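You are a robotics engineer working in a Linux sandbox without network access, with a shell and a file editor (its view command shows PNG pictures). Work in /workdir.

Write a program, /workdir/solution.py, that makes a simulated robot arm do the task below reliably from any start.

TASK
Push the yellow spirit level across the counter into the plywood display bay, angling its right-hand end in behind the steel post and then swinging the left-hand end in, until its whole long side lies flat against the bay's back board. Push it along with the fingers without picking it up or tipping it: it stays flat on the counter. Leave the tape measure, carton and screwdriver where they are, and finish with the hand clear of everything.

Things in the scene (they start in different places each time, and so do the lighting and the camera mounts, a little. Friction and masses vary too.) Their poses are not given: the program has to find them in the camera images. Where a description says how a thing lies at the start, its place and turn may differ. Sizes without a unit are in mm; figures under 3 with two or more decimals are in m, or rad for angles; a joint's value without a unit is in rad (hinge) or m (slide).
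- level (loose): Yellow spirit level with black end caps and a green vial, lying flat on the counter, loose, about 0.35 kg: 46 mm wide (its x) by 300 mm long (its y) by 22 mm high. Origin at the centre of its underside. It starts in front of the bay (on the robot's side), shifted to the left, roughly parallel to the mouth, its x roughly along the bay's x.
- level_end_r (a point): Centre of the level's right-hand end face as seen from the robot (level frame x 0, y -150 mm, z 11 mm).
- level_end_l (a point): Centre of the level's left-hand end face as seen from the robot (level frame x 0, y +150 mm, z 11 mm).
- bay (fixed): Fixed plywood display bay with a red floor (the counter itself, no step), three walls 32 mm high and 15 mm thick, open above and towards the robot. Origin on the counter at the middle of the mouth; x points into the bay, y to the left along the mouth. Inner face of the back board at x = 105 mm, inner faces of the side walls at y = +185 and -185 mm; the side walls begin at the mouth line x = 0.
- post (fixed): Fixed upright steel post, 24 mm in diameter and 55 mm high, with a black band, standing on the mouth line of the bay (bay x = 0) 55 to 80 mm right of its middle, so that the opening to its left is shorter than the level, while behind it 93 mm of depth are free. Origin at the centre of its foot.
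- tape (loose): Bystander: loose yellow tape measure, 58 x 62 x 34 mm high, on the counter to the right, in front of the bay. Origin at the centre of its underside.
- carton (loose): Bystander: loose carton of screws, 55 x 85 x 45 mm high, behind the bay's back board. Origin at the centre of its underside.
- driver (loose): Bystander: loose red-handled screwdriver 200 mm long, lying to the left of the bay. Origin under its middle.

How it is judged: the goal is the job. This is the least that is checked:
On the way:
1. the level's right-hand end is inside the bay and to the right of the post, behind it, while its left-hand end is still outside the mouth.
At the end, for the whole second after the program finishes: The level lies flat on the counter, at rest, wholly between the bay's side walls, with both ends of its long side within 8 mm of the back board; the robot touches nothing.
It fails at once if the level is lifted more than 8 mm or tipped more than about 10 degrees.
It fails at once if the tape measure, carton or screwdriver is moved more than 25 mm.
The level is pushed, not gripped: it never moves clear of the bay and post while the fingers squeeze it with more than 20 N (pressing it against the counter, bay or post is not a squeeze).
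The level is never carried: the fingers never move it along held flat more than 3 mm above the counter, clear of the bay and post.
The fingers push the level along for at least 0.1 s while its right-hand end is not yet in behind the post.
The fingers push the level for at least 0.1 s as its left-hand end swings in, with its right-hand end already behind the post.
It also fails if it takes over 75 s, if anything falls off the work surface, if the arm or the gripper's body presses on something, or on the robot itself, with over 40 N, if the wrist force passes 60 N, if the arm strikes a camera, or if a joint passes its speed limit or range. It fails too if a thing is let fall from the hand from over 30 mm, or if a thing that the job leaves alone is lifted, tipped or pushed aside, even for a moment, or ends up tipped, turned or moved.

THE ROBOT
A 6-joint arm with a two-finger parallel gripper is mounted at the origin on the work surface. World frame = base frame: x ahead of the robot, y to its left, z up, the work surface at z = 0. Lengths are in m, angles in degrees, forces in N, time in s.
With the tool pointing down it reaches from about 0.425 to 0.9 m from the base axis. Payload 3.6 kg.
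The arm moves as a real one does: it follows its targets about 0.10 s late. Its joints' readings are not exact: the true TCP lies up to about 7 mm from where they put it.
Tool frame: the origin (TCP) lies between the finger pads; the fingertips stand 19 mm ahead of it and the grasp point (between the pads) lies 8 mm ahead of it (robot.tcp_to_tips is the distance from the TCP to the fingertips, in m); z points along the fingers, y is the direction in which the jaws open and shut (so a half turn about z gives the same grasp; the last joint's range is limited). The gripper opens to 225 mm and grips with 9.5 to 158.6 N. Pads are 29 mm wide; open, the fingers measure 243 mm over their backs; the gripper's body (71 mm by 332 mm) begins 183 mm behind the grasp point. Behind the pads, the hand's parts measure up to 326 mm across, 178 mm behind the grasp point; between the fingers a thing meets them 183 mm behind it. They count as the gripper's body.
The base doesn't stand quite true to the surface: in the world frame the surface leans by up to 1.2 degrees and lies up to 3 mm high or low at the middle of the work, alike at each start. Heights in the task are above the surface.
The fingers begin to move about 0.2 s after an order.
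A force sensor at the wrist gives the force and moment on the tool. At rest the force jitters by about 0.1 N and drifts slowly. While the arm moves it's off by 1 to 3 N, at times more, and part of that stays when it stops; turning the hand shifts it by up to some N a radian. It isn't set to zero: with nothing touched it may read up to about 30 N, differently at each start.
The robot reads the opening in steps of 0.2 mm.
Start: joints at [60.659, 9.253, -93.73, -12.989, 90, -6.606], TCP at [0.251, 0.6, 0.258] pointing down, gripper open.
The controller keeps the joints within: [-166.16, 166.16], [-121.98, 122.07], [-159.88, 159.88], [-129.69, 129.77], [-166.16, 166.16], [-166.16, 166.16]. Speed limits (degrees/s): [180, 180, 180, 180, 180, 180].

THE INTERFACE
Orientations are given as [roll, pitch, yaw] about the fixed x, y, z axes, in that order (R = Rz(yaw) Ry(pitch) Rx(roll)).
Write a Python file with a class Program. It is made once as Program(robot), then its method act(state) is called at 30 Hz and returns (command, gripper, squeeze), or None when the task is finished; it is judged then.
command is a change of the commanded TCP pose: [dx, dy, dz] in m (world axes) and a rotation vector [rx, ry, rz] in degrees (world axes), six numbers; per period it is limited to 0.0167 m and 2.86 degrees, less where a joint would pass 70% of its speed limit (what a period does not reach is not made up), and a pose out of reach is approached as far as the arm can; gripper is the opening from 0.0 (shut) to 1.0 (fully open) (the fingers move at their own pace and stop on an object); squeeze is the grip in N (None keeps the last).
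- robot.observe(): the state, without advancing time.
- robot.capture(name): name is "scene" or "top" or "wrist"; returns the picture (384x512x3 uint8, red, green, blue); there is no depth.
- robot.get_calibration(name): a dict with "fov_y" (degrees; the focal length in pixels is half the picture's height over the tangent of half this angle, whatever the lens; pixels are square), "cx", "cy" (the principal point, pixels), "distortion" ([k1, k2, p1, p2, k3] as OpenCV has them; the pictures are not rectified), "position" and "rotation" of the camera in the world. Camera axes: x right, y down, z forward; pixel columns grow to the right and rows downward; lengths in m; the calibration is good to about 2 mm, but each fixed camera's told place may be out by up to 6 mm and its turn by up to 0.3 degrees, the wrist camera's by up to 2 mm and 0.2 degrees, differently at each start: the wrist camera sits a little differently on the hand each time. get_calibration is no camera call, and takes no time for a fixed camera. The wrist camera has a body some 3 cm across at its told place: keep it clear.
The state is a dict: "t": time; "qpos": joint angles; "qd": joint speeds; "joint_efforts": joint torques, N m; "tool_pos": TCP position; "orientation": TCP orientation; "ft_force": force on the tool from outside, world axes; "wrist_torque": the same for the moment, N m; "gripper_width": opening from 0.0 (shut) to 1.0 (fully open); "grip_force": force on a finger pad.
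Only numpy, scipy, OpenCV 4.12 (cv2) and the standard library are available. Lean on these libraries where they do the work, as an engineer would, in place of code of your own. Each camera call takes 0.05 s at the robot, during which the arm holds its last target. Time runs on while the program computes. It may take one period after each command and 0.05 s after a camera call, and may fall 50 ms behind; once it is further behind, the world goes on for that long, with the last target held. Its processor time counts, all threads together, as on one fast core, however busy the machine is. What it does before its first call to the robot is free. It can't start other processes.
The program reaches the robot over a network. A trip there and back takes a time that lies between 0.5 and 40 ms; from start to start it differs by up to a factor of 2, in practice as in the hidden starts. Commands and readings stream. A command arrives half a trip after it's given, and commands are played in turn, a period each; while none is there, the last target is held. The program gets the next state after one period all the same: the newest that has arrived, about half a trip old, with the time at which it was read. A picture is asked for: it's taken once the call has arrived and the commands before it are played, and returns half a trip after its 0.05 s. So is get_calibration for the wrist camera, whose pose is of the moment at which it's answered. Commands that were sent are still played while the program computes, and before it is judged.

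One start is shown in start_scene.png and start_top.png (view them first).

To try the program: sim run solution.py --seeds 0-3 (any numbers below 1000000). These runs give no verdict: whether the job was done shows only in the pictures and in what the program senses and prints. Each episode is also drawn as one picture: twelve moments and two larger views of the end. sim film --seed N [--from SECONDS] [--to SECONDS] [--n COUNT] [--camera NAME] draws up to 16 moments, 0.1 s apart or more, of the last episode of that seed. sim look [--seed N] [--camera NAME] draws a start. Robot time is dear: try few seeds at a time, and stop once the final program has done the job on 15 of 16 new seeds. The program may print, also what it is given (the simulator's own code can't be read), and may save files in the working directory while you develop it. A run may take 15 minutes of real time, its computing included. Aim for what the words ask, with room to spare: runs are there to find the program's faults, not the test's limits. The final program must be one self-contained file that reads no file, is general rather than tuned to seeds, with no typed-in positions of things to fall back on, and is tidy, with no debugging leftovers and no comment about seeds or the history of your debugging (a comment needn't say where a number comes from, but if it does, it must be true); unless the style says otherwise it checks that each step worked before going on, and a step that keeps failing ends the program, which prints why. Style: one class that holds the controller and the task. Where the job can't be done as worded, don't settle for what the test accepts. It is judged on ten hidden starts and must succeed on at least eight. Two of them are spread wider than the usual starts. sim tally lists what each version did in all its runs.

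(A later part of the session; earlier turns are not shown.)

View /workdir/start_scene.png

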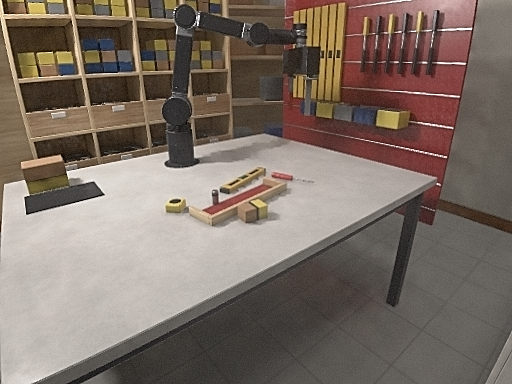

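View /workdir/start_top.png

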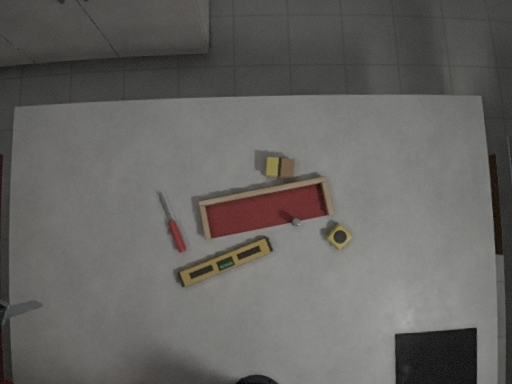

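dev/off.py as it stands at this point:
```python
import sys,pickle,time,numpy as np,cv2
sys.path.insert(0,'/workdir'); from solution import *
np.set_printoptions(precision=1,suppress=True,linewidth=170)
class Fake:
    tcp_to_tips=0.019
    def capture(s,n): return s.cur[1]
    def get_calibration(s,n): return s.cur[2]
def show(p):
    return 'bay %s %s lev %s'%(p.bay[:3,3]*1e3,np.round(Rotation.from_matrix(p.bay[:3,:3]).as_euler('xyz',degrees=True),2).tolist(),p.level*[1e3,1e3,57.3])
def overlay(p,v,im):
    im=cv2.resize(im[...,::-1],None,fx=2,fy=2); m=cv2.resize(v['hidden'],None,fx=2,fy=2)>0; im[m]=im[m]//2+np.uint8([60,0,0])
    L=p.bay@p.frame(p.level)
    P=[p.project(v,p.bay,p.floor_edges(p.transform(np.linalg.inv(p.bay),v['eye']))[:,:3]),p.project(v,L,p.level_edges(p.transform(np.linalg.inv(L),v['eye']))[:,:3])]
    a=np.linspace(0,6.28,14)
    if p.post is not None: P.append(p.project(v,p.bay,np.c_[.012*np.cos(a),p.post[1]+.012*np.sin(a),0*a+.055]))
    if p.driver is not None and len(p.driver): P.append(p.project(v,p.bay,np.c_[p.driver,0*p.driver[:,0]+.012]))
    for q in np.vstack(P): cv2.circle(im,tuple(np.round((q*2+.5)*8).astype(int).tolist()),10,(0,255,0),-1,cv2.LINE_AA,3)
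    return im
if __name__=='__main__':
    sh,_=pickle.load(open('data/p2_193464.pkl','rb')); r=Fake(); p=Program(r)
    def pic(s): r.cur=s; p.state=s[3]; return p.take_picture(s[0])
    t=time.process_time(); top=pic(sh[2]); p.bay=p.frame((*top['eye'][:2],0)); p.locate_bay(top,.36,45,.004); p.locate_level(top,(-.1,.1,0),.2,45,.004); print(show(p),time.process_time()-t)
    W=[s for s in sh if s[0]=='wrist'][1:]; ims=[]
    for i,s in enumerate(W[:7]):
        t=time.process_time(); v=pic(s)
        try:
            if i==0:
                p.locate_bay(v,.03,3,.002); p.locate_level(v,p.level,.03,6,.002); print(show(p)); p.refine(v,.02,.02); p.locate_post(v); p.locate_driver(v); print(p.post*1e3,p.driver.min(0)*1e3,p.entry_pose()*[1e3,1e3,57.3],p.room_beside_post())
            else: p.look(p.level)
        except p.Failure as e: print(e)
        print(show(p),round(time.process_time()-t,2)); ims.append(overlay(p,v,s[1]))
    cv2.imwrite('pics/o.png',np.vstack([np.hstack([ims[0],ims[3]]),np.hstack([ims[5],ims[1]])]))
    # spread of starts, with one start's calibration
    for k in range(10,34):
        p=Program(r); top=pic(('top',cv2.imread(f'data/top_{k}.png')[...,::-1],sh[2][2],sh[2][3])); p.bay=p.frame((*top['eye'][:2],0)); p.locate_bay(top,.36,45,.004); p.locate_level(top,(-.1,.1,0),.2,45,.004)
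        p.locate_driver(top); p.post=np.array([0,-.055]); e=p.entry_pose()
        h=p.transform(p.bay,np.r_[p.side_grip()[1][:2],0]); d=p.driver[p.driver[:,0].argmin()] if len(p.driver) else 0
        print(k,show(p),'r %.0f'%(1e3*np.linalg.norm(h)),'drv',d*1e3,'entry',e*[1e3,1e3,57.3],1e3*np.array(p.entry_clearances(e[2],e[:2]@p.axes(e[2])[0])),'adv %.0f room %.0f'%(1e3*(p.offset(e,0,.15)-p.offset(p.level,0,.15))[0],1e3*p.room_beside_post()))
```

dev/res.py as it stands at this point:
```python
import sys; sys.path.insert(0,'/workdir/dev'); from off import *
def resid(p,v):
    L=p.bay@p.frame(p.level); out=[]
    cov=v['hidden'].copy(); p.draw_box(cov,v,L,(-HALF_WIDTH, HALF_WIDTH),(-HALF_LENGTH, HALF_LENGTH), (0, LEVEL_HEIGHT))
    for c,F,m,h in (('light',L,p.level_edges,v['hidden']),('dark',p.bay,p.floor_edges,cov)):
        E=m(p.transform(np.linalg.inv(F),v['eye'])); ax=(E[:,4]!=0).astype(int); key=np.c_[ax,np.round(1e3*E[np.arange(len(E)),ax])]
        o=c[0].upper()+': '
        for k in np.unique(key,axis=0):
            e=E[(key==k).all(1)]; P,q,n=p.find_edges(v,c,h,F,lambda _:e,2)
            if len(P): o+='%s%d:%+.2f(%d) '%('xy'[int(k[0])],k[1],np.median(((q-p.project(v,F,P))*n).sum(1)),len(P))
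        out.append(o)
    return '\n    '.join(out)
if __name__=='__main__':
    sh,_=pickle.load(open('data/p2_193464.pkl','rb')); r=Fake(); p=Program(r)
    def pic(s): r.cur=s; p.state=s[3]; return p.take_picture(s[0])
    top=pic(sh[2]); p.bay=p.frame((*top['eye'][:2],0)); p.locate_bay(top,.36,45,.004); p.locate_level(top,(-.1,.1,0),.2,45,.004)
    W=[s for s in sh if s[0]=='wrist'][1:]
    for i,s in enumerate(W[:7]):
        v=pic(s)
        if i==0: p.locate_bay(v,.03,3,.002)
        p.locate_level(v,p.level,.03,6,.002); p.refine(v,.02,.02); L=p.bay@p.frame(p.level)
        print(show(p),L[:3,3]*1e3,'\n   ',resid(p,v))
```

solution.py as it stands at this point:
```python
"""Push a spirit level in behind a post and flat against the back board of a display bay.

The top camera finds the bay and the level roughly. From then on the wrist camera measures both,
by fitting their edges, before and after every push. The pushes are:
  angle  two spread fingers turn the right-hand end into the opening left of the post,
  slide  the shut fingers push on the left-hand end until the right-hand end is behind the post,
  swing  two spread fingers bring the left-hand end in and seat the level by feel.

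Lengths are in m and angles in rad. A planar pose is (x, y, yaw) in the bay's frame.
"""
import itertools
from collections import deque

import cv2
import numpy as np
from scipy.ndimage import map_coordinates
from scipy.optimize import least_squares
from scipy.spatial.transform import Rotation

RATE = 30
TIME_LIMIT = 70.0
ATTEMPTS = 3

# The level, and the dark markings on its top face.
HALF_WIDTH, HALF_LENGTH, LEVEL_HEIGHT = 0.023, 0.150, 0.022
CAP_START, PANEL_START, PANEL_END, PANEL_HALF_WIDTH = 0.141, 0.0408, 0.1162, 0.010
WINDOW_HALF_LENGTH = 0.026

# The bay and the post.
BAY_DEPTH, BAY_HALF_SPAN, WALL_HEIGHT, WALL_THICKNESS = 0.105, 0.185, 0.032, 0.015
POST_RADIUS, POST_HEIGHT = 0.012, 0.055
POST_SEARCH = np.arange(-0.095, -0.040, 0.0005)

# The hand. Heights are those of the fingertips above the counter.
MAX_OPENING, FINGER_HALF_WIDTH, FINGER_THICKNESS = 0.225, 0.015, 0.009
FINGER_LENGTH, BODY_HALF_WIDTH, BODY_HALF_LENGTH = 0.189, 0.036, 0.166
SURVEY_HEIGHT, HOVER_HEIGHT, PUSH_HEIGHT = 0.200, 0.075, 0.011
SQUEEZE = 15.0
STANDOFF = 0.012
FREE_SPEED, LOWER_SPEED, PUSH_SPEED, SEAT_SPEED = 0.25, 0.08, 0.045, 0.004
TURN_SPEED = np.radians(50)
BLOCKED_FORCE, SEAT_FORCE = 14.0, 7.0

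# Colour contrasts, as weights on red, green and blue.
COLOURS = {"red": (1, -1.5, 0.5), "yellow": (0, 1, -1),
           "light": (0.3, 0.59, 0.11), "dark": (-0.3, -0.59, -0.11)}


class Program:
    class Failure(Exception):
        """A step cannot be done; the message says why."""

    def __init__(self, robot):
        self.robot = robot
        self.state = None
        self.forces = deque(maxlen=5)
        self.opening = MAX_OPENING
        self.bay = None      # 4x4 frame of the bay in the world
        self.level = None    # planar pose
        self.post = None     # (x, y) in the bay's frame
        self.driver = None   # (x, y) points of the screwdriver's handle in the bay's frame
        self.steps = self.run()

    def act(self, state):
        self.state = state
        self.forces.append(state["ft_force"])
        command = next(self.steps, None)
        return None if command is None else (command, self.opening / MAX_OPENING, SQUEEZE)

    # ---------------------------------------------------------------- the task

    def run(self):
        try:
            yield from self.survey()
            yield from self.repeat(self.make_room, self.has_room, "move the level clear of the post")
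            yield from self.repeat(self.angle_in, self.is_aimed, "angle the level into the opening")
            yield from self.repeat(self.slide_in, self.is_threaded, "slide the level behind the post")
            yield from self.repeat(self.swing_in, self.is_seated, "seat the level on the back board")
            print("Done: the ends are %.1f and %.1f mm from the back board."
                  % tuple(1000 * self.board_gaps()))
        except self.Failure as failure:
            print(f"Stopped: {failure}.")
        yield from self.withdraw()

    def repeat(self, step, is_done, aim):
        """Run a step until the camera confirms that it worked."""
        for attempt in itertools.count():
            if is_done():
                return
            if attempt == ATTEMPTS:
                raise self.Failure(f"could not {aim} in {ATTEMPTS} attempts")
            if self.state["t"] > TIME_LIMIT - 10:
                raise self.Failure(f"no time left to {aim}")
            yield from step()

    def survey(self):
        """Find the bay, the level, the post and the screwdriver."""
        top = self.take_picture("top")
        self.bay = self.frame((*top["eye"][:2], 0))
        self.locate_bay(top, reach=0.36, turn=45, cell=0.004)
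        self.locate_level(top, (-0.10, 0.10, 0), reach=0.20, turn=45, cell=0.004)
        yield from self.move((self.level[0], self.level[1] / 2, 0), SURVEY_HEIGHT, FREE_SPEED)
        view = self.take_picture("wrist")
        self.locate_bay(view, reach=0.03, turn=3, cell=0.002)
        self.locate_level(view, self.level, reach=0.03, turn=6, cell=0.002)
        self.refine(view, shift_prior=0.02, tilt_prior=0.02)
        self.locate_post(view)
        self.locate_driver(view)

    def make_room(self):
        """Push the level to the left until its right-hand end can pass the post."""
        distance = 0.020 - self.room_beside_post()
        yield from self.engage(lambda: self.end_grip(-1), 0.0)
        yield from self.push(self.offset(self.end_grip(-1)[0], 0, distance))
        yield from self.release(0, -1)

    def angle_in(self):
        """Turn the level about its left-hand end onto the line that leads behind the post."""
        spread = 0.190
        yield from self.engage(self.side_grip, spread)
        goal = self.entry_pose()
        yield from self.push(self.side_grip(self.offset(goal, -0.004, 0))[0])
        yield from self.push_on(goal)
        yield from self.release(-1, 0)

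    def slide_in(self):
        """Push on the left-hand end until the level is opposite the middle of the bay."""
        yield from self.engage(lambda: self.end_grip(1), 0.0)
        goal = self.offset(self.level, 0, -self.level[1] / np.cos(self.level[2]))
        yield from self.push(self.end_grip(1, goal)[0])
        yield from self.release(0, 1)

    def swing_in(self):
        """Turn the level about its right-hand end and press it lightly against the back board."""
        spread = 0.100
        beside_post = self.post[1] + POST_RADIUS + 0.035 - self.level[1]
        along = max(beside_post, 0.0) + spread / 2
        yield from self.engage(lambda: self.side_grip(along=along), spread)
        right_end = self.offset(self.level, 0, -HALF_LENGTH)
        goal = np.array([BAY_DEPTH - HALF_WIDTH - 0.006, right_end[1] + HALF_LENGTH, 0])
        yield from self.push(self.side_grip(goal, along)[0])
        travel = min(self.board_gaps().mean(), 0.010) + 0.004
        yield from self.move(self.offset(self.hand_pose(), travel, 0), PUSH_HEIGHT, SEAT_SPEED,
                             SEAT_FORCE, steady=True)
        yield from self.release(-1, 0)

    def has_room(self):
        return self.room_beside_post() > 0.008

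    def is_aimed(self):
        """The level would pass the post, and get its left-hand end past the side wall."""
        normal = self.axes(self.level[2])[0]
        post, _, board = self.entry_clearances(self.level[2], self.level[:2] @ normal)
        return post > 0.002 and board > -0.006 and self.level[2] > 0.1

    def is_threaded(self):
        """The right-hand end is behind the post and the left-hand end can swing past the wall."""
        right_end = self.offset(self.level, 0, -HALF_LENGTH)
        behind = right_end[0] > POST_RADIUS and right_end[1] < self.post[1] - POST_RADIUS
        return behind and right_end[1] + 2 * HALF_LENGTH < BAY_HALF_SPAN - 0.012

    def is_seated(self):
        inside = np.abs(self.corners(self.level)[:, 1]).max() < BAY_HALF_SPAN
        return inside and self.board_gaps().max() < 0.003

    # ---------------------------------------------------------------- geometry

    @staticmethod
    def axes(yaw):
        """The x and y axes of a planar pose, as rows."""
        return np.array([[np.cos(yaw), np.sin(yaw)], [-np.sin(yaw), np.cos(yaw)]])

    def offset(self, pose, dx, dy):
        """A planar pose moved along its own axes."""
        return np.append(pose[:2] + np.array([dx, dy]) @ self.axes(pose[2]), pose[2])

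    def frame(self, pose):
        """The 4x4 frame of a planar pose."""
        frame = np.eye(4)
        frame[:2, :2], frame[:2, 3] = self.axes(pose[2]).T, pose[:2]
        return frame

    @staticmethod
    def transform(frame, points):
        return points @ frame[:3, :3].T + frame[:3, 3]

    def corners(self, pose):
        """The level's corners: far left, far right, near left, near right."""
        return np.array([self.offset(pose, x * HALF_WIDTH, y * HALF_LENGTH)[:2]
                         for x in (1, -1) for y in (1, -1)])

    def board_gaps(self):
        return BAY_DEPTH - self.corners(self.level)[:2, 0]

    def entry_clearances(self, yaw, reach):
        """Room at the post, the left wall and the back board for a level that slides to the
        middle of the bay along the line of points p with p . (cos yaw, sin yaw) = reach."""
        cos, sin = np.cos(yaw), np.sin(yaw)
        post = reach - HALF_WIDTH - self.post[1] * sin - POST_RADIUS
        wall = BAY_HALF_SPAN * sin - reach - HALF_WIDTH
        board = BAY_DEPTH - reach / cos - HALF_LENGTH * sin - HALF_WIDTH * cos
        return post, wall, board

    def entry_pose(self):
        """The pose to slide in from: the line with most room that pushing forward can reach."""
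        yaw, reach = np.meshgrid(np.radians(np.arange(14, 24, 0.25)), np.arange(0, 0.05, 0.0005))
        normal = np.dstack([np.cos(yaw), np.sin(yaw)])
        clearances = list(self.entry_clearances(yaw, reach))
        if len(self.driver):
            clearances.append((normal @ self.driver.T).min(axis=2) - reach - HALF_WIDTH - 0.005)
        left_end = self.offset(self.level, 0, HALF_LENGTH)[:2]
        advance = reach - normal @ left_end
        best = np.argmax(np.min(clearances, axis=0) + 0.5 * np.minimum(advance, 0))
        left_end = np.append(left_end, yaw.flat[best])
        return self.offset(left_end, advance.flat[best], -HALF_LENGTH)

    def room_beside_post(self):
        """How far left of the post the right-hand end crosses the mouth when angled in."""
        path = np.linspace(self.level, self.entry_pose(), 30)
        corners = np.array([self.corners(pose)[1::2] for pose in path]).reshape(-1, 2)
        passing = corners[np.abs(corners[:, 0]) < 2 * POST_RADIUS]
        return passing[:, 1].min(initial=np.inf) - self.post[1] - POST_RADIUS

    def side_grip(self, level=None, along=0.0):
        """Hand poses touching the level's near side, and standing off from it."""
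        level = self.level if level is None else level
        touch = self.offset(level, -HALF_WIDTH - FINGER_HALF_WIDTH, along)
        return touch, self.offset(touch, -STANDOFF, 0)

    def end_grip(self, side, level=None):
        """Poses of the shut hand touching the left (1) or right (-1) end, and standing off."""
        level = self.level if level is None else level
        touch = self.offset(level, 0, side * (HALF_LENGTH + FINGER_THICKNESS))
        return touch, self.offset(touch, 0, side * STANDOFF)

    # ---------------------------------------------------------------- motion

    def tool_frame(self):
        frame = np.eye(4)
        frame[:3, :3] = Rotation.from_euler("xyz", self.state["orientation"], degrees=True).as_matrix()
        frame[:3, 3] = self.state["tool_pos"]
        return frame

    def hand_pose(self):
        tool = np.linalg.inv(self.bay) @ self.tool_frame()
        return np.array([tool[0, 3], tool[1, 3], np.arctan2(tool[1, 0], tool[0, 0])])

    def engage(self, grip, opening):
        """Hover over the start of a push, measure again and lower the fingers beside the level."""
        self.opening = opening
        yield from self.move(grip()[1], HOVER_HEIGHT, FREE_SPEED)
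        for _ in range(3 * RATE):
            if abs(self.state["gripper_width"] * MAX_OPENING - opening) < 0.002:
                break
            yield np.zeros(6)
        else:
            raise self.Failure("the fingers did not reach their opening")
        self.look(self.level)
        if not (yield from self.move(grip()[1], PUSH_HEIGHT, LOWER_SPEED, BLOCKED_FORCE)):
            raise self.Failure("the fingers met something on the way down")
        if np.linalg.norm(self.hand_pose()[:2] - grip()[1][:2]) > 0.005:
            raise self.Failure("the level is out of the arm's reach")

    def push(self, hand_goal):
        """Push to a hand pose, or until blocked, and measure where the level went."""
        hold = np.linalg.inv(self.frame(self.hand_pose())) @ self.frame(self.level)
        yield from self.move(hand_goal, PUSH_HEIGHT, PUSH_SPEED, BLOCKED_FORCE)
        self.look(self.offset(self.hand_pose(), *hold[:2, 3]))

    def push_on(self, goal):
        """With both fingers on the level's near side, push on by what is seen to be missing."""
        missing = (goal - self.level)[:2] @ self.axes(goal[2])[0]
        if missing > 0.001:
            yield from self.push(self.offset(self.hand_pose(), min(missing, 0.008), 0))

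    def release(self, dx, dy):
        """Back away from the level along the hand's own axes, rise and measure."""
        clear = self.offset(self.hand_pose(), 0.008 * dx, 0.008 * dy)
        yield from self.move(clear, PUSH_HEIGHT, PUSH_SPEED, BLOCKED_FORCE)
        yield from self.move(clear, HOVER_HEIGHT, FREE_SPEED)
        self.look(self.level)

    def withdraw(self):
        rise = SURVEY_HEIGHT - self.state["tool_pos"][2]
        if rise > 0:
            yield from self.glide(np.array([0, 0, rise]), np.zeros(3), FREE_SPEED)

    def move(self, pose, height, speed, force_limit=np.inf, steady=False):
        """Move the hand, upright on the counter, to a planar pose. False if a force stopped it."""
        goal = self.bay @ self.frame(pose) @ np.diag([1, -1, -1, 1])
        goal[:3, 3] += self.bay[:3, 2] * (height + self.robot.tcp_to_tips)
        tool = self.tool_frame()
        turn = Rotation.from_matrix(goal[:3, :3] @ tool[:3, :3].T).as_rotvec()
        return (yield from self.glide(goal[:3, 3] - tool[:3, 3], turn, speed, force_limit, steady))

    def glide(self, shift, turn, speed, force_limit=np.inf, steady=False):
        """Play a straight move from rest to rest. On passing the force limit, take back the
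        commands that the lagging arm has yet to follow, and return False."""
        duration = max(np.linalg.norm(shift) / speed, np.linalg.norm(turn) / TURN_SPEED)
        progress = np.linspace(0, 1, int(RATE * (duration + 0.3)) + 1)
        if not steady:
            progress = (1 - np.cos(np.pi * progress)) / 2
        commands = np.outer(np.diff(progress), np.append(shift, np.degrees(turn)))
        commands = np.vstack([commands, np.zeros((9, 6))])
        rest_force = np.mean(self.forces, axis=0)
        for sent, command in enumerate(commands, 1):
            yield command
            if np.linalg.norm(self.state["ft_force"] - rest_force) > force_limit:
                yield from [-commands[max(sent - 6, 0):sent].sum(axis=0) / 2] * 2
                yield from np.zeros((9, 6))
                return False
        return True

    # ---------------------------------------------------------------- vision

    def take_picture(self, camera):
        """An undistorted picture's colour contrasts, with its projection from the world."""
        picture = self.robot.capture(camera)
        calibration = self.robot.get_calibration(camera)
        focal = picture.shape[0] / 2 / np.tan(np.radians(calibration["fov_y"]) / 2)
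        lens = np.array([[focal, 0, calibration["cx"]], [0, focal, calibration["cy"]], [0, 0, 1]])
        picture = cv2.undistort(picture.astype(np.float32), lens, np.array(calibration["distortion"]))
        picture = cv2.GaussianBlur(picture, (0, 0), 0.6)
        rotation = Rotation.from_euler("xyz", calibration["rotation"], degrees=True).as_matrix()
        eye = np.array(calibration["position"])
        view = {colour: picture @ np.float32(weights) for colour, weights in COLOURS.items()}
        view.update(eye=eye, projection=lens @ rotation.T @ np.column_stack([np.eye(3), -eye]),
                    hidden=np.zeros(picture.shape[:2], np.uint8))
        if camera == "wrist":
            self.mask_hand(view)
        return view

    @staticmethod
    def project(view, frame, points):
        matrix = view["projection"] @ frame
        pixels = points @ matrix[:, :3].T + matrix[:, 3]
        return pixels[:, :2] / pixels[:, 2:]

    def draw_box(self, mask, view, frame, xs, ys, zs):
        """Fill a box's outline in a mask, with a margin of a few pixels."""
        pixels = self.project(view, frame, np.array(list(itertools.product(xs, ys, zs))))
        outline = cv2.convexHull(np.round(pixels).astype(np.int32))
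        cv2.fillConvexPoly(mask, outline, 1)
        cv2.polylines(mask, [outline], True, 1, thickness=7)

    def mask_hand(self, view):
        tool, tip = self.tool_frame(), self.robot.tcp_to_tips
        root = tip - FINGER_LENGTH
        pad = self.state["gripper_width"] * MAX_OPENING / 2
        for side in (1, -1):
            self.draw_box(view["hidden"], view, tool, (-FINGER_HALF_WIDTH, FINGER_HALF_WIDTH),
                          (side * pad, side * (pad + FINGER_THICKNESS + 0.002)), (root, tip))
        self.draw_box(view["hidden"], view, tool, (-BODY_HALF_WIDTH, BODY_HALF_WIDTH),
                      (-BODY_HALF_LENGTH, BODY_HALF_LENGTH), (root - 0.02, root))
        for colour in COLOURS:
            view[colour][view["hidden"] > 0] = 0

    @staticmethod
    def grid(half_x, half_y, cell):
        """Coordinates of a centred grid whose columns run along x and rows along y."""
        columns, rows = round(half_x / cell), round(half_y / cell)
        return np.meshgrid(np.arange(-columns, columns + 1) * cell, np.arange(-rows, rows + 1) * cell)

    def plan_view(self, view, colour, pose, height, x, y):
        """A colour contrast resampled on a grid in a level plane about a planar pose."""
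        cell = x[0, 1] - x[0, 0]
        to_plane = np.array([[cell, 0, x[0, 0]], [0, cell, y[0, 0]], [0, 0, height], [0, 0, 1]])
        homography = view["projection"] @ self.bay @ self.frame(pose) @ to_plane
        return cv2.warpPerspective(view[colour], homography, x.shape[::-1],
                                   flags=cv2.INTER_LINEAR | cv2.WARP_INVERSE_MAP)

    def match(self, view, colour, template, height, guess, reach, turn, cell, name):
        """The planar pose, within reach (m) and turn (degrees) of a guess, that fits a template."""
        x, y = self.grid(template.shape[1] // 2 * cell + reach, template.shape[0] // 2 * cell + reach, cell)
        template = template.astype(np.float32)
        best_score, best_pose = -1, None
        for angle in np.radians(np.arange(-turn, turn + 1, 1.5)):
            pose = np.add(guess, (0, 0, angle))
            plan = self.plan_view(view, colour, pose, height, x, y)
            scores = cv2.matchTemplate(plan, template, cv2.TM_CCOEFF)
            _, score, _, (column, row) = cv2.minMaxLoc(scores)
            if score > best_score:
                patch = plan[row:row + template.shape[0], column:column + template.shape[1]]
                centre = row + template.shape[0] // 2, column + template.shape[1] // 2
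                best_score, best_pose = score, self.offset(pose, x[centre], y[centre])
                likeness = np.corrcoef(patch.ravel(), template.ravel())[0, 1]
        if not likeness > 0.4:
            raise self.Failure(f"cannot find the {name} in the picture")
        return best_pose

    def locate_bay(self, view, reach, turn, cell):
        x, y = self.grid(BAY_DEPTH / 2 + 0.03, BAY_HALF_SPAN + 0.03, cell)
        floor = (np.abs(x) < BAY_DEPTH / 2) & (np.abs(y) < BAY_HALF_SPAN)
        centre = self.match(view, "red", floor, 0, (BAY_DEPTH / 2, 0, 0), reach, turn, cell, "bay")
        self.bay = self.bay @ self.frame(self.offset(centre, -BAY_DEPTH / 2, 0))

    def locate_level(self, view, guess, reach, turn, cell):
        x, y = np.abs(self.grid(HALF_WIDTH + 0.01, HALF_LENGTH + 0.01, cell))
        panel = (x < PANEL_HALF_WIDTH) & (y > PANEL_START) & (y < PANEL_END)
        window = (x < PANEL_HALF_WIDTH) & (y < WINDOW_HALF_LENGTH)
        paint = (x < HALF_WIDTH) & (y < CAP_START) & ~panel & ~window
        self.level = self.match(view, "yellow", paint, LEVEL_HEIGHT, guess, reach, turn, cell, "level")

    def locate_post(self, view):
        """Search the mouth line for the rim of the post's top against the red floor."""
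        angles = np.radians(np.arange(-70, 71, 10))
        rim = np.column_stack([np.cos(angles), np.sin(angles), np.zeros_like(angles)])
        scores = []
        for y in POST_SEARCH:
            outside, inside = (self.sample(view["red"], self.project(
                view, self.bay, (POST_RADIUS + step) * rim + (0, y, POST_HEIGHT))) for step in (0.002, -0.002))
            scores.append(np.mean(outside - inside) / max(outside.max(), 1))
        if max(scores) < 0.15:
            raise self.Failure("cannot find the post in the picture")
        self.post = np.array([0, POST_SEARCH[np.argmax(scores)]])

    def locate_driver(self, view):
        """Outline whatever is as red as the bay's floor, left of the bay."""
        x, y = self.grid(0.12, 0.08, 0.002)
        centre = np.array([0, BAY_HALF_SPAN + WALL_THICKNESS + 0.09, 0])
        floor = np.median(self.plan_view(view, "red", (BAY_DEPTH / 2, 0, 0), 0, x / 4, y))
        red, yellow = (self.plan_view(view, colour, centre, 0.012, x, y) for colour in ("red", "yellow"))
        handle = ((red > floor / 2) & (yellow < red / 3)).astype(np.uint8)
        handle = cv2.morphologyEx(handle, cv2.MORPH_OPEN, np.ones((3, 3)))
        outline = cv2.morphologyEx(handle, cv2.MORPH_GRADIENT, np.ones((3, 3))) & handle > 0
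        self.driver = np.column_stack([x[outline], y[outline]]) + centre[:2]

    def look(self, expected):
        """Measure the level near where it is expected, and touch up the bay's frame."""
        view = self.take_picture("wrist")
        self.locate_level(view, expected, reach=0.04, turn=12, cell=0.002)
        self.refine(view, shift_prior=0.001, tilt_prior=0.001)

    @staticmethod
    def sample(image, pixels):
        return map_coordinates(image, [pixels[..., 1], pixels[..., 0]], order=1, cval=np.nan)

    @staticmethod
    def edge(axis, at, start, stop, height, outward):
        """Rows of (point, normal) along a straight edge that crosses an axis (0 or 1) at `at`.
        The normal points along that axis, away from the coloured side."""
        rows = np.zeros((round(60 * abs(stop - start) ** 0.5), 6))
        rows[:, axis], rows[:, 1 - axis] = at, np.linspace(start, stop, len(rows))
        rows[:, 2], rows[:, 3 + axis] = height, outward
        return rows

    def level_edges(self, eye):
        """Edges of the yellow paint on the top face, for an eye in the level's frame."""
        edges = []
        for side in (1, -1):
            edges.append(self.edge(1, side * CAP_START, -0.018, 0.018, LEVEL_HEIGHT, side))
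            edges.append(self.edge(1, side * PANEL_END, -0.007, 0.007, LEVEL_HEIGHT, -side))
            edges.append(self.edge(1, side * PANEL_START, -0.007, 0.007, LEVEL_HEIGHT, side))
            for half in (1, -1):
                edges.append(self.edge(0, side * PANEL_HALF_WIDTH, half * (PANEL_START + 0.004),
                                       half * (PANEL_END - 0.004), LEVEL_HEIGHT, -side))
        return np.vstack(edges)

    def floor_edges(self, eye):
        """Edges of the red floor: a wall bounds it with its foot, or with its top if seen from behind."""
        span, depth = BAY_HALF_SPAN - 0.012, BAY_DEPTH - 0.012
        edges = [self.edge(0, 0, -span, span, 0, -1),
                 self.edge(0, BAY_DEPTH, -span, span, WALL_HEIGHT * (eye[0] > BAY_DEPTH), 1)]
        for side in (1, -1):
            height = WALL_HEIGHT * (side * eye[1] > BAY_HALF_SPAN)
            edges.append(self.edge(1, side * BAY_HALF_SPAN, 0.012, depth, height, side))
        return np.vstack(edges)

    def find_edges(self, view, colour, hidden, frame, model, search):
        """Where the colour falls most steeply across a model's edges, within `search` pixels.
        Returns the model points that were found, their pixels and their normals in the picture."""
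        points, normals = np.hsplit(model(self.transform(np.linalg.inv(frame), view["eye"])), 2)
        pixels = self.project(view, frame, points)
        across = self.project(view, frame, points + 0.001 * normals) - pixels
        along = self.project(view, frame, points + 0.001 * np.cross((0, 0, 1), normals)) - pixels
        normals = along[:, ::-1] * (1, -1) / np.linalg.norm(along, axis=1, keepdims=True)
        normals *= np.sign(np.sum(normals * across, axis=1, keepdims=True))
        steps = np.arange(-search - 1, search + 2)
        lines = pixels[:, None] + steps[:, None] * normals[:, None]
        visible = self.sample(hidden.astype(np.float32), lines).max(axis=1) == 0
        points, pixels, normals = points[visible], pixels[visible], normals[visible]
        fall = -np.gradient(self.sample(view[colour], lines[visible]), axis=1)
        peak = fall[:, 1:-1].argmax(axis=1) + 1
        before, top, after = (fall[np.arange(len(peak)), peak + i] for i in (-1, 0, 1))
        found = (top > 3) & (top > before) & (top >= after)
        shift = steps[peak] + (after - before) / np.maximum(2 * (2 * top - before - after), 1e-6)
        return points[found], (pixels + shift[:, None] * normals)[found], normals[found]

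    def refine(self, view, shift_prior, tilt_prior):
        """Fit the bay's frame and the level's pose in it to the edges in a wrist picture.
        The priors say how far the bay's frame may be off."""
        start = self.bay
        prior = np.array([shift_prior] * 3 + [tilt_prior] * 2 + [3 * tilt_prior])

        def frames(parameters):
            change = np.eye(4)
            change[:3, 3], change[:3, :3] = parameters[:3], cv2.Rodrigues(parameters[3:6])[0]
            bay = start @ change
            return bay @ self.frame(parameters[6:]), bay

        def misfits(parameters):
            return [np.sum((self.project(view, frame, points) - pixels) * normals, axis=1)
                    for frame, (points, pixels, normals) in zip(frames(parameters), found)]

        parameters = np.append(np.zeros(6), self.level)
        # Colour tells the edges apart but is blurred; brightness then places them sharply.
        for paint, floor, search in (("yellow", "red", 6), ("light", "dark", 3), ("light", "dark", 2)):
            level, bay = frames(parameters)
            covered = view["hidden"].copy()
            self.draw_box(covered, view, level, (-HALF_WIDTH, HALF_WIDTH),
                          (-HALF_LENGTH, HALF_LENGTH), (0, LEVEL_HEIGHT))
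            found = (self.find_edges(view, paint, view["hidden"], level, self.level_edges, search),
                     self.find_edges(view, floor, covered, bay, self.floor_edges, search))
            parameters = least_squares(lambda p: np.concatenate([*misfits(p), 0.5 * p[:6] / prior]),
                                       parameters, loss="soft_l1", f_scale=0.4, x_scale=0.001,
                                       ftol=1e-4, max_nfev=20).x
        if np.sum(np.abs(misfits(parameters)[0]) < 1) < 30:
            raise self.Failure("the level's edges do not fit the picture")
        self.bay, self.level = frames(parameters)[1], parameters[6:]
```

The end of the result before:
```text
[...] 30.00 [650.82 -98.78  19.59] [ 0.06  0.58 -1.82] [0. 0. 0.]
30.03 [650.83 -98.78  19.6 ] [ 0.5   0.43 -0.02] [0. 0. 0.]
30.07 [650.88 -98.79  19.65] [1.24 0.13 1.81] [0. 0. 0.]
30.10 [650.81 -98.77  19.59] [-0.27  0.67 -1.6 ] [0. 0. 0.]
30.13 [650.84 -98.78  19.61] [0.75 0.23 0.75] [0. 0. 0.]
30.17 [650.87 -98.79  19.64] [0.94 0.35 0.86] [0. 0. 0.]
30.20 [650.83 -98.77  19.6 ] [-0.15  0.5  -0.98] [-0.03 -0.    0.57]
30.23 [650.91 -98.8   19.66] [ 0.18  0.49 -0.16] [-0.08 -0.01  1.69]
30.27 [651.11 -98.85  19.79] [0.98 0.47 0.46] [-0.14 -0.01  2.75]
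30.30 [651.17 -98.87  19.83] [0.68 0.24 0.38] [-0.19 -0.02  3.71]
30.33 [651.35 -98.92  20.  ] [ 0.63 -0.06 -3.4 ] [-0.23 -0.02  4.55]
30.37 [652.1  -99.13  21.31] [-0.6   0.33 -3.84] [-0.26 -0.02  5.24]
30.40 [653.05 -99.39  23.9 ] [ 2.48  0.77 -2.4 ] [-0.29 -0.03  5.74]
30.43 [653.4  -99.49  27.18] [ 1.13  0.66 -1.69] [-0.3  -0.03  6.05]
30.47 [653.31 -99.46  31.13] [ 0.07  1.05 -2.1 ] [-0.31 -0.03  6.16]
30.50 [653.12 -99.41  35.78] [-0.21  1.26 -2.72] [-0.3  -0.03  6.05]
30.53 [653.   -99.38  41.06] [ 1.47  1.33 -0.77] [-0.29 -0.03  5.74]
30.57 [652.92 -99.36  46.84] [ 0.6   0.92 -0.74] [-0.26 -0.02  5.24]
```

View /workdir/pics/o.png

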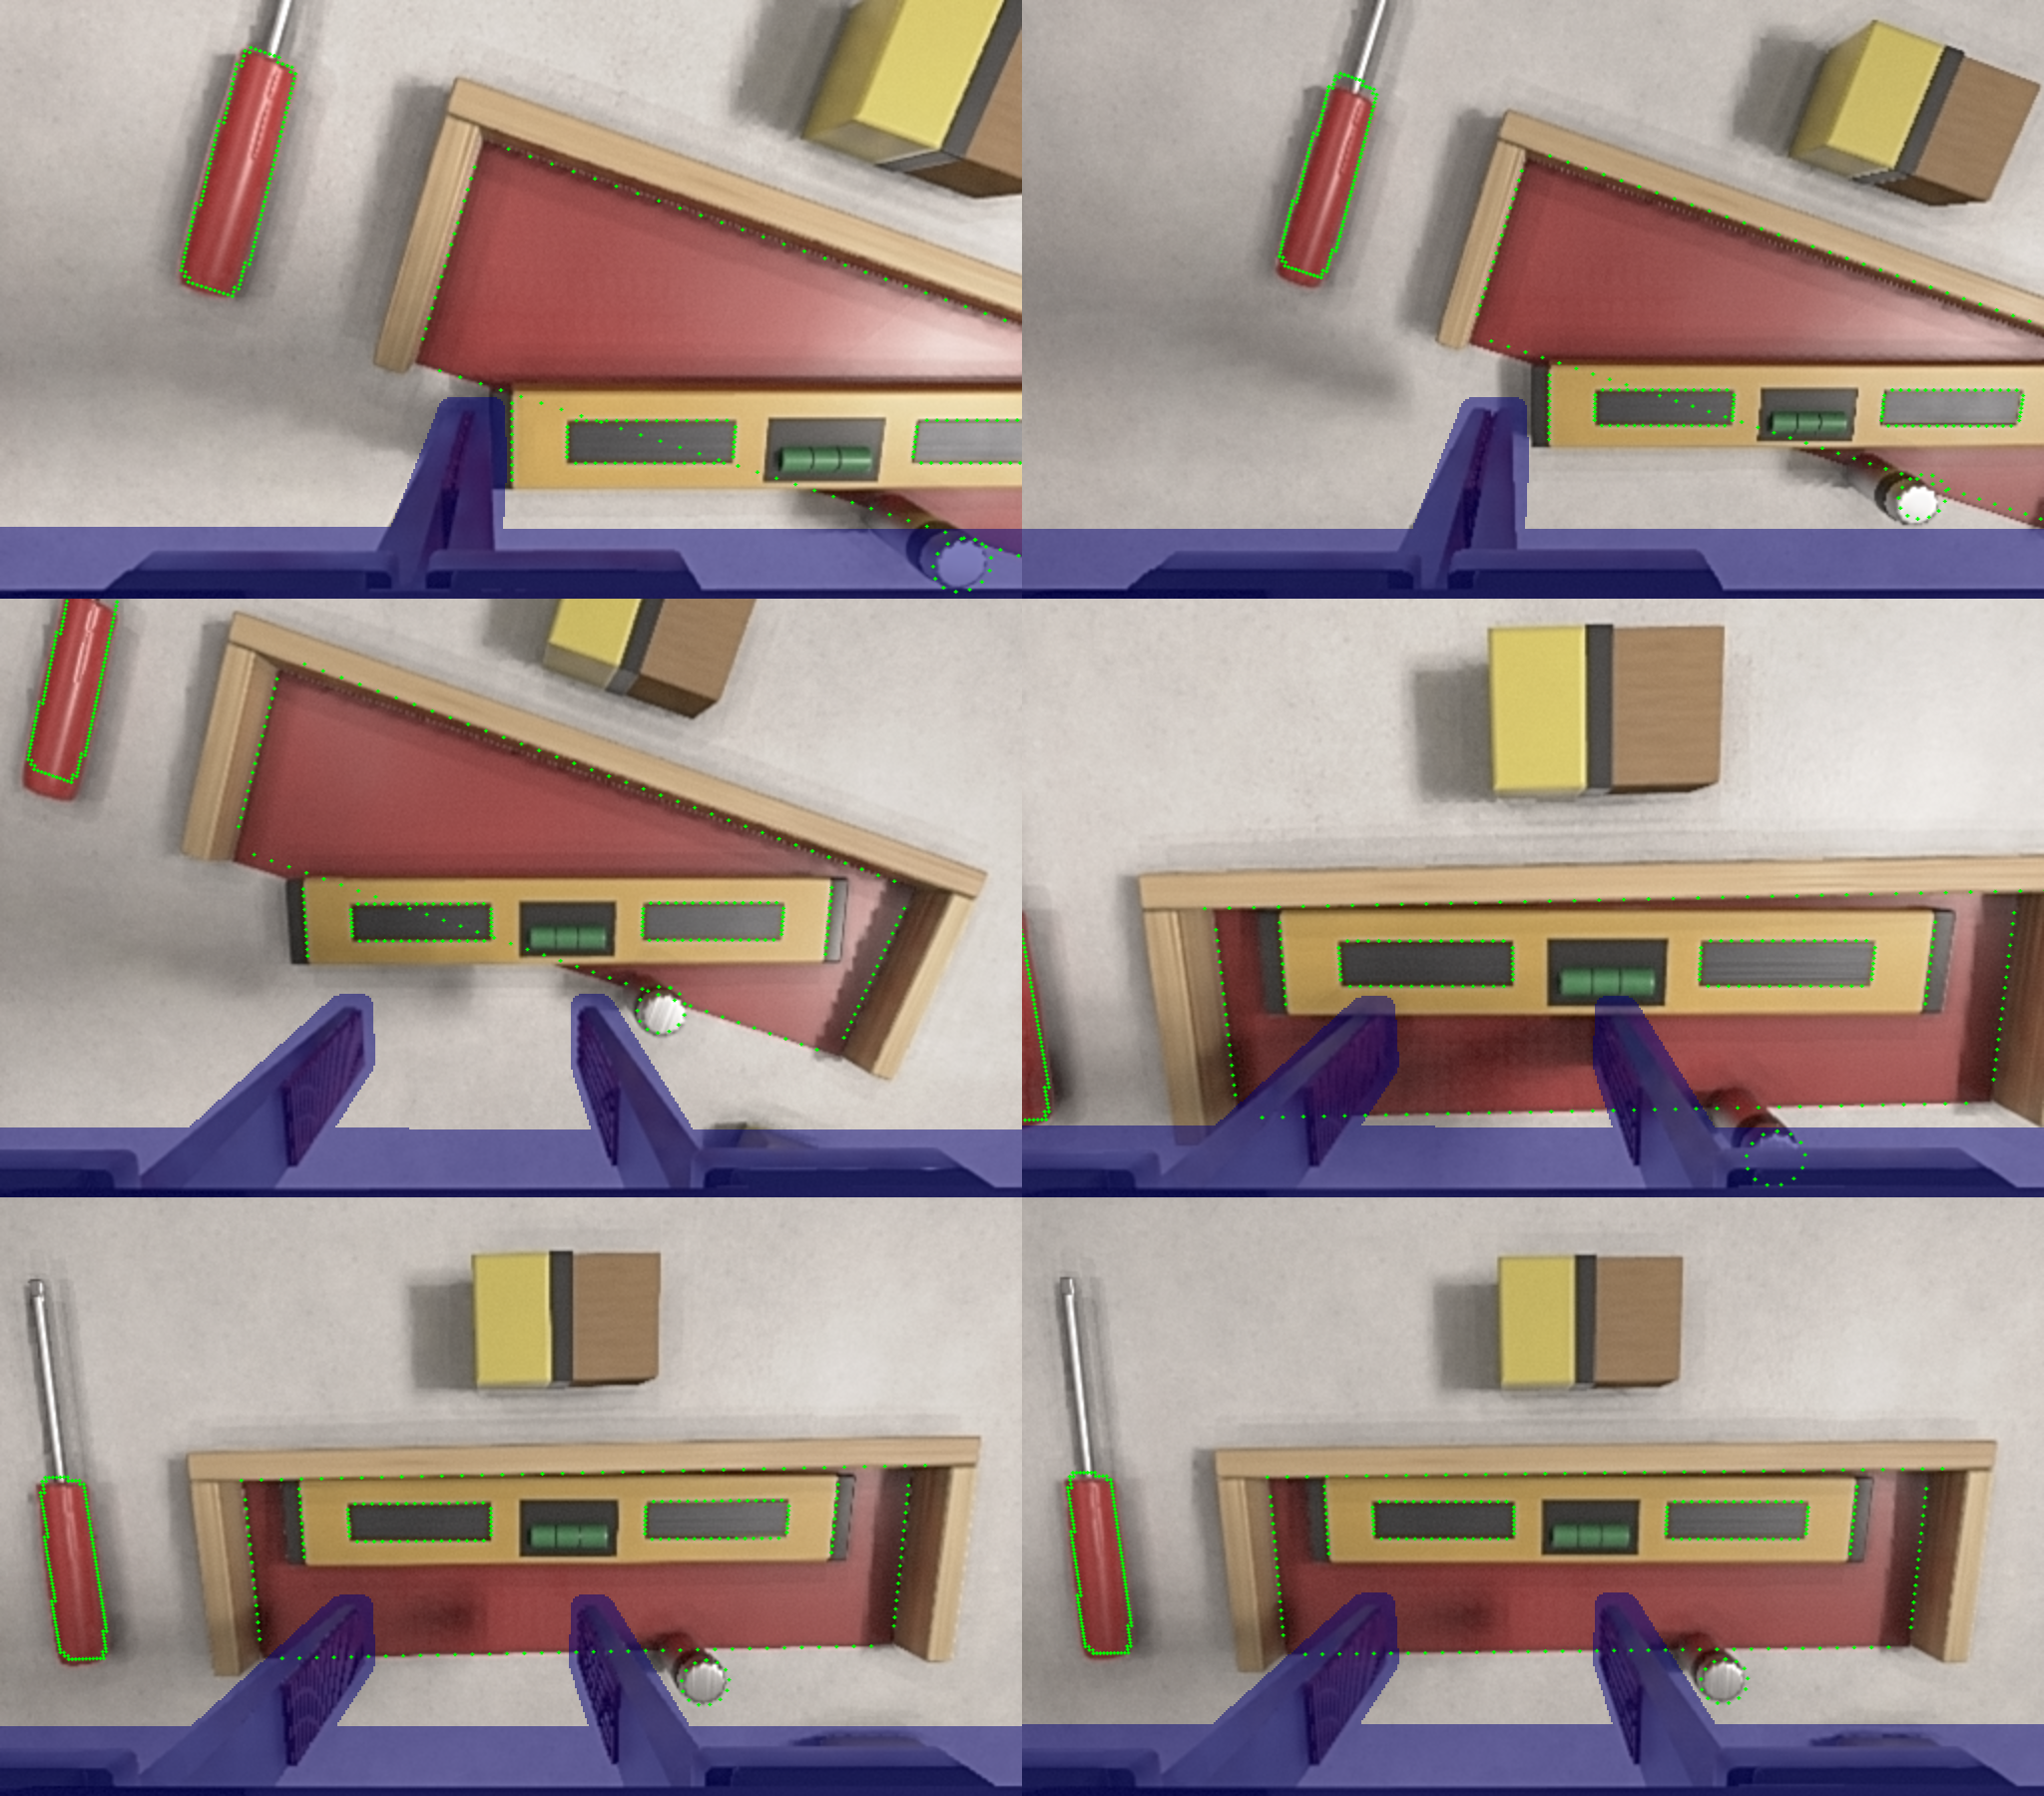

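```bash
cd /workdir; python3 - <<'E'
s=open('solution.py').read()
def rep(a,b):
    global s
    assert s.count(a)==1,(a,s.count(a)); s=s.replace(a,b)
a=s.index("    def floor_edges"); b=s.index("    def find_edges")
s=s[:a]+'''    def mouth_edges(self, eye):
        """The front edge of the red floor."""
        return self.edge(0, 0, -BAY_HALF_SPAN + 0.012, BAY_HALF_SPAN - 0.012, 0, -1)

    def wall_edges(self, eye):
        """The walls' outer top edges, where they stand out against the counter."""
        span, depth = BAY_HALF_SPAN + WALL_THICKNESS, BAY_DEPTH + WALL_THICKNESS
        edges = [self.edge(1, side * span, 0.008, depth - 0.008, WALL_HEIGHT, side)
                 for side in (1, -1) if side * eye[1] < span]
        if eye[0] < depth + 0.01:
            edges.append(self.edge(0, depth, -BAY_HALF_SPAN, BAY_HALF_SPAN, WALL_HEIGHT, 1))
        return np.vstack(edges)

'''+s[b:]
rep("parameters[6:]), bay\n","parameters[6:]), bay, bay\n"); rep("level, bay =","level, bay, _ =")
rep("self.find_edges(view, floor, covered, bay, self.floor_edges, search))",'''self.find_edges(view, floor, covered, bay, self.mouth_edges, search),
                     self.find_edges(view, "yellow", covered, bay, self.wall_edges, search))''')
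rep("(top > 3)","(top > 1.2)")
rep("        self.bay = None      # 4x4 frame of the bay in the world\n","        self.bay = None      # 4x4 frame of the bay in the world, as last seen\n        self.anchor = None   # the same frame as seen in the survey, with the whole bay in view\n")
rep("        self.locate_post(view)\n","        self.anchor = self.bay\n        self.locate_post(view)\n")
rep('''        view = self.take_picture("wrist")
        self.locate_level(view, expected, reach=0.04, turn=12, cell=0.002)
        self.refine(view, shift_prior=0.001, tilt_prior=0.001)
''','''        for attempt in range(1, ATTEMPTS + 1):
            view = self.take_picture("wrist")
            self.bay = self.anchor
            try:
                self.locate_level(view, expected, reach=0.03 * attempt, turn=9 * attempt, cell=0.002)
                return self.refine(view, shift_prior=0.001, tilt_prior=0.001)
            except self.Failure:
                if attempt == ATTEMPTS:
                    raise
''')
rep('''        goal = np.array([BAY_DEPTH - HALF_WIDTH - 0.006, right_end[1] + HALF_LENGTH, 0])
        yield from self.push(self.side_grip(goal, along)[0])
        travel = min(self.board_gaps().mean(), 0.010) + 0.004
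        yield from self.move(self.offset(self.hand_pose(), travel, 0), PUSH_HEIGHT, SEAT_SPEED,
                             SEAT_FORCE, steady=True)
''','''        # The hand stays slightly turned, so that only the finger at the level's middle presses
        # and the level squares itself against the board.
        seated = np.array([BAY_DEPTH - HALF_WIDTH, right_end[1] + HALF_LENGTH, np.radians(1.5)])
        touch = self.side_grip(seated, along)[0]
        yield from self.push(self.offset(touch, -0.007, 0))
        yield from self.move(self.offset(touch, 0.007, 0), PUSH_HEIGHT, SEAT_SPEED, SEAT_FORCE, steady=True)
''')
rep('''        clear = self.offset(self.hand_pose(), 0.008 * dx, 0.008 * dy)
        yield from self.move(clear, PUSH_HEIGHT, PUSH_SPEED, BLOCKED_FORCE)
''','''        clear = self.offset(self.hand_pose(), STANDOFF * dx, STANDOFF * dy)
        yield from self.move(clear, PUSH_HEIGHT, PUSH_SPEED)
''')
rep('''        """The level would pass the post, and get its left-hand end past the side wall."""
        normal = self.axes(self.level[2])[0]
        post, _, board = self.entry_clearances(self.level[2], self.level[:2] @ normal)
        return post > 0.002 and board > -0.006 and self.level[2] > 0.1
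''','''        """The level points into the bay and would slide past the far side of the post."""
        normal = self.axes(self.level[2])[0]
        past_post = self.entry_clearances(self.level[2], self.level[:2] @ normal)[0]
        return past_post > 0.002 and self.level[2] > np.radians(10)
''')
rep("0.225, 0.015, 0.009","0.225, 0.0145, 0.009")
rep('''        goal[:3, 3] += self.bay[:3, 2] * (height + self.robot.tcp_to_tips)
''','''        goal[:3, 3] += self.bay[:3, 2] * (height + self.robot.tcp_to_tips)
        # Close to the base the hand leans outwards, which keeps the elbow off its stop.
        lean = np.clip((NEAR_REACH - np.linalg.norm(goal[:2, 3])) / HAND_LENGTH, 0, 0.15)
        goal[:3, :3] = goal[:3, :3] @ Rotation.from_euler("y", -lean).as_matrix()
''')
rep("SQUEEZE = 15.0\n","NEAR_REACH, HAND_LENGTH = 0.40, 0.35\nSQUEEZE = 15.0\n")
rep("self.level[1] / 2, 0), SURVEY_HEIGHT","self.level[1] / 2, 0), SURVEY_HEIGHT")
open('solution.py','w').write(s)
s=open('dev/off.py').read()
s=s.replace("P=[p.project(v,p.bay,p.floor_edges(","P=[p.project(v,p.bay,p.mouth_edges(0)[:,:3]),p.project(v,p.bay,p.wall_edges(").replace("p.refine(v,.02,.02); p.locate_post","p.refine(v,.02,.02); p.anchor=p.bay; p.locate_post")
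open('dev/off.py','w').write(s)
s=open('dev/res.py').read()
s=s.replace("('dark',p.bay,p.floor_edges,cov)","('dark',p.bay,p.mouth_edges,cov),('yellow',p.bay,p.wall_edges,cov)")
open('dev/res.py','w').write(s)
E
cat > dev/replay.py <<'E'
import sys; sys.path.insert(0,'/workdir/dev'); from res import *
for k in sys.argv[1:]:
    sh,log=pickle.load(open(f'data/r_{k}.pkl','rb')); r=Fake(); p=Program(r)
    def pic(s): r.cur=s; p.state=s[3]; return p.take_picture(s[0])
    top=pic(sh[0]); p.bay=p.frame((*top['eye'][:2],0)); p.locate_bay(top,.36,45,.004); p.locate_level(top,(-.1,.1,0),.2,45,.004)
    v=pic(sh[1]); p.locate_bay(v,.03,3,.002); p.locate_level(v,p.level,.03,6,.002); p.refine(v,.02,.02); p.anchor=p.bay; p.locate_post(v)
    print(k,show(p),p.post*1e3,'\n   ',resid(p,v))
    for s in sh[2:]:
        if len(s)<5: continue
        v=pic(s); p.look(s[4][1]); print('  ',show(p),p.board_gaps()*1e3)
E
export OMP_NUM_THREADS=1 OPENBLAS_NUM_THREADS=1; python3 dev/replay.py 88413 66295; python3 dev/res.py | grep bay
python3 - <<'E'
import pickle,numpy as np
from scipy.spatial.transform import Rotation as R
sh,log=pickle.load(open('data/r_66295.pkl','rb'))
a=np.array([(np.hypot(*l[0]['tool_pos'][:2]),l[0]['qpos'][2]) for l in log if l[0]['tool_pos'][2]<0.03]); c=np.polyfit(a[:,0],a[:,1],2); print(a.min(0),np.polyval(c,[.4,.37,.35,.33]))
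print('finger dir with lean',(R.from_euler('x',np.pi)*R.from_euler('y',-0.1)).apply([0,0,1]))
E
```

```text
88413 bay [ 595.4 -145.1  -10.8] [0.84, 0.61, -11.78] lev [-92.9 163.8   2.3] [  0.  -56.5] 
    L: x-10:+0.11(30) x10:+0.09(32) y-141:+0.12(11) y-116:-0.02(7) y-41:+0.05(7) y41:+0.20(7) y116:-0.00(7) y141:+0.06(10) 
    D: x0:-0.32(32) 
    Y: x120:-0.22(36) y-200:+0.12(19) y200:+0.11(19) 
   bay [ 596.3 -145.4  -10. ] [0.83, 0.61, -11.73] lev [-93.1 163.2   2.3] [181.2 169.1]
   bay [ 596.4 -145.8   -9.3] [0.88, 0.63, -11.52] lev [-36.  173.5  18. ] [165.4  72.7]
   bay [ 596.1 -145.3   -9.2] [0.86, 0.61, -11.65] lev [-29.2 174.5  18.2] [159.1  65.5]
   bay [ 596.4 -145.8   -9.4] [0.84, 0.61, -11.7] lev [-29.  174.7  18.2] [158.9  65.3]
   bay [ 595.2 -145.1   -7.7] [0.83, 0.61, -11.75] lev [-28.8 172.1  18.1] [158.5  65.3]
   bay [ 596.  -145.3   -8.7] [0.82, 0.6, -11.76] lev [29.  -3.1 18.2] [100.9   7.4]
   bay [ 596.5 -145.2   -8.1] [0.83, 0.6, -11.74] lev [29.1 -3.2 18.2] [101.    7.1]
   bay [ 596.1 -145.    -9.9] [0.84, 0.61, -11.75] lev [28.9 -2.3 18.3] [101.4   7.1]
   bay [ 596.5 -144.1   -8.6] [0.81, 0.79, -11.84] lev [73.3  6.3  0.2] [9.2 8.2]
   bay [ 595.8 -144.    -9.1] [0.82, 0.77, -11.82] lev [82.6  6.2  0.1] [-0.3 -0.8]
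66295 bay [ 552.2 -102.8   -9.5] [1.08, 0.54, 1.13] lev [-93.4 138.5  -0.2] [  0.  -58.5] 
    L: x-10:+0.05(32) x10:+0.06(32) y-141:+0.10(11) y-116:+0.04(7) y-41:+0.13(7) y41:+0.12(7) y116:-0.04(7) y141:+0.05(11) 
    D: x0:-0.27(32) 
    Y: x120:-0.16(36) y-200:+0.08(19) y200:+0.11(19) 
   bay [ 552.1 -103.5   -9.3] [1.08, 0.55, 1.01] lev [-93.6 138.   -0.1] [175.4 175.8]
   bay [ 551.8 -104.3   -8.4] [1.08, 0.55, 1.1] lev [-27.3 149.5  18.1] [157.1  63.8]
   bay [ 551.8 -104.5   -8.4] [1.08, 0.55, 1.13] lev [-21.7 151.5  18.3] [152.   57.7]
   bay [ 552.2 -104.3   -8.6] [1.07, 0.54, 1.13] lev [-21.5 151.5  18.3] [151.7  57.6]
   bay [ 551.2 -102.8   -8. ] [1.06, 0.54, 1.19] lev [-21.4 147.8  18.1] [151.1  57.9]
   bay [ 552.  -104.3   -8.8] [1.09, 0.56, 1.17] lev [27.4 -1.9 18.1] [102.4   9.1]
   bay [ 552.2 -104.2   -8. ] [1.06, 0.54, 1.16] lev [27.5 -1.6 18.1] [102.1   9.1]
   bay [ 551.7 -103.1   -9.3] [1.07, 0.55, 1.15] lev [27.6 -1.2 18.2] [102.4   8.7]
   bay [ 552.6 -102.9   -7.4] [1.07, 0.97, 1.19] lev [77.1  6.9 -1.1] [1.9 7.9]
   bay [ 553.  -103.    -7.6] [1.04, 0.63, 1.17] lev [80.1  7.3 -0.7] [0.1 3.8]
   bay [ 551.7 -102.7   -8.6] [1.08, 0.62, 1.18] lev [80.3  7.2 -0.7] [-0.1  3.5]
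   bay [ 552.7 -103.    -7.4] [1.06, 0.9, 1.18] lev [80.1  7.2 -0.7] [0.  3.8]
   bay [ 552.6 -102.9   -7.7] [1.08, 0.69, 1.19] lev [80.3  7.2 -0.7] [-0.2  3.6]
   bay [ 551.7 -102.7   -8.6] [1.07, 0.61, 1.15] lev [80.4  7.2 -0.8] [-0.5  3.8]
   bay [ 552.6 -103.    -7.1] [1.06, 1.05, 1.21] lev [80.1  7.2 -0.7] [0.  3.7]
   bay [ 552.7 -102.9   -7.7] [1.07, 0.62, 1.17] lev [80.3  7.2 -0.7] [-0.1  3.6]
bay [ 595.5 -144.9  -11. ] [1.03, 0.3, -11.75] lev [-93.  164.3   2.2] [538.   34.9  -7.5] 
bay [ 596.4 -143.8  -10.6] [0.83, 0.66, -11.77] lev [-93.1 164.2   2.2] [538.8  35.9  -7.2] 
bay [ 596.5 -145.9   -8.4] [0.57, 0.38, -11.81] lev [-93.  163.2   2.3] [538.9  32.9  -6.2] 
bay [ 597.  -145.9   -8.6] [0.66, 0.49, -11.68] lev [-92.8 163.6   2.3] [539.2  33.1  -5.9] 
bay [ 596.3 -146.1   -7. ] [0.3, 0.14, -11.9] lev [-92.9 163.4   2.5] [539.1  33.   -6. ] 
bay [ 596.2 -146.    -7.8] [1.06, 0.38, -11.77] lev [-93.  161.9   2.1] [538.2  31.4  -4.2] 
bay [ 599.3 -146.6  -11.8] [1.08, 1.56, -11.68] lev [-93.7 164.6   2.4] [541.   33.5  -6.1] 
[   0.40503095 -152.24671427] [-153.01373936 -156.869609   -159.31996853 -161.67415189]
finger dir with lean [-9.98334166e-02 -1.21852867e-16 -9.95004165e-01]
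```

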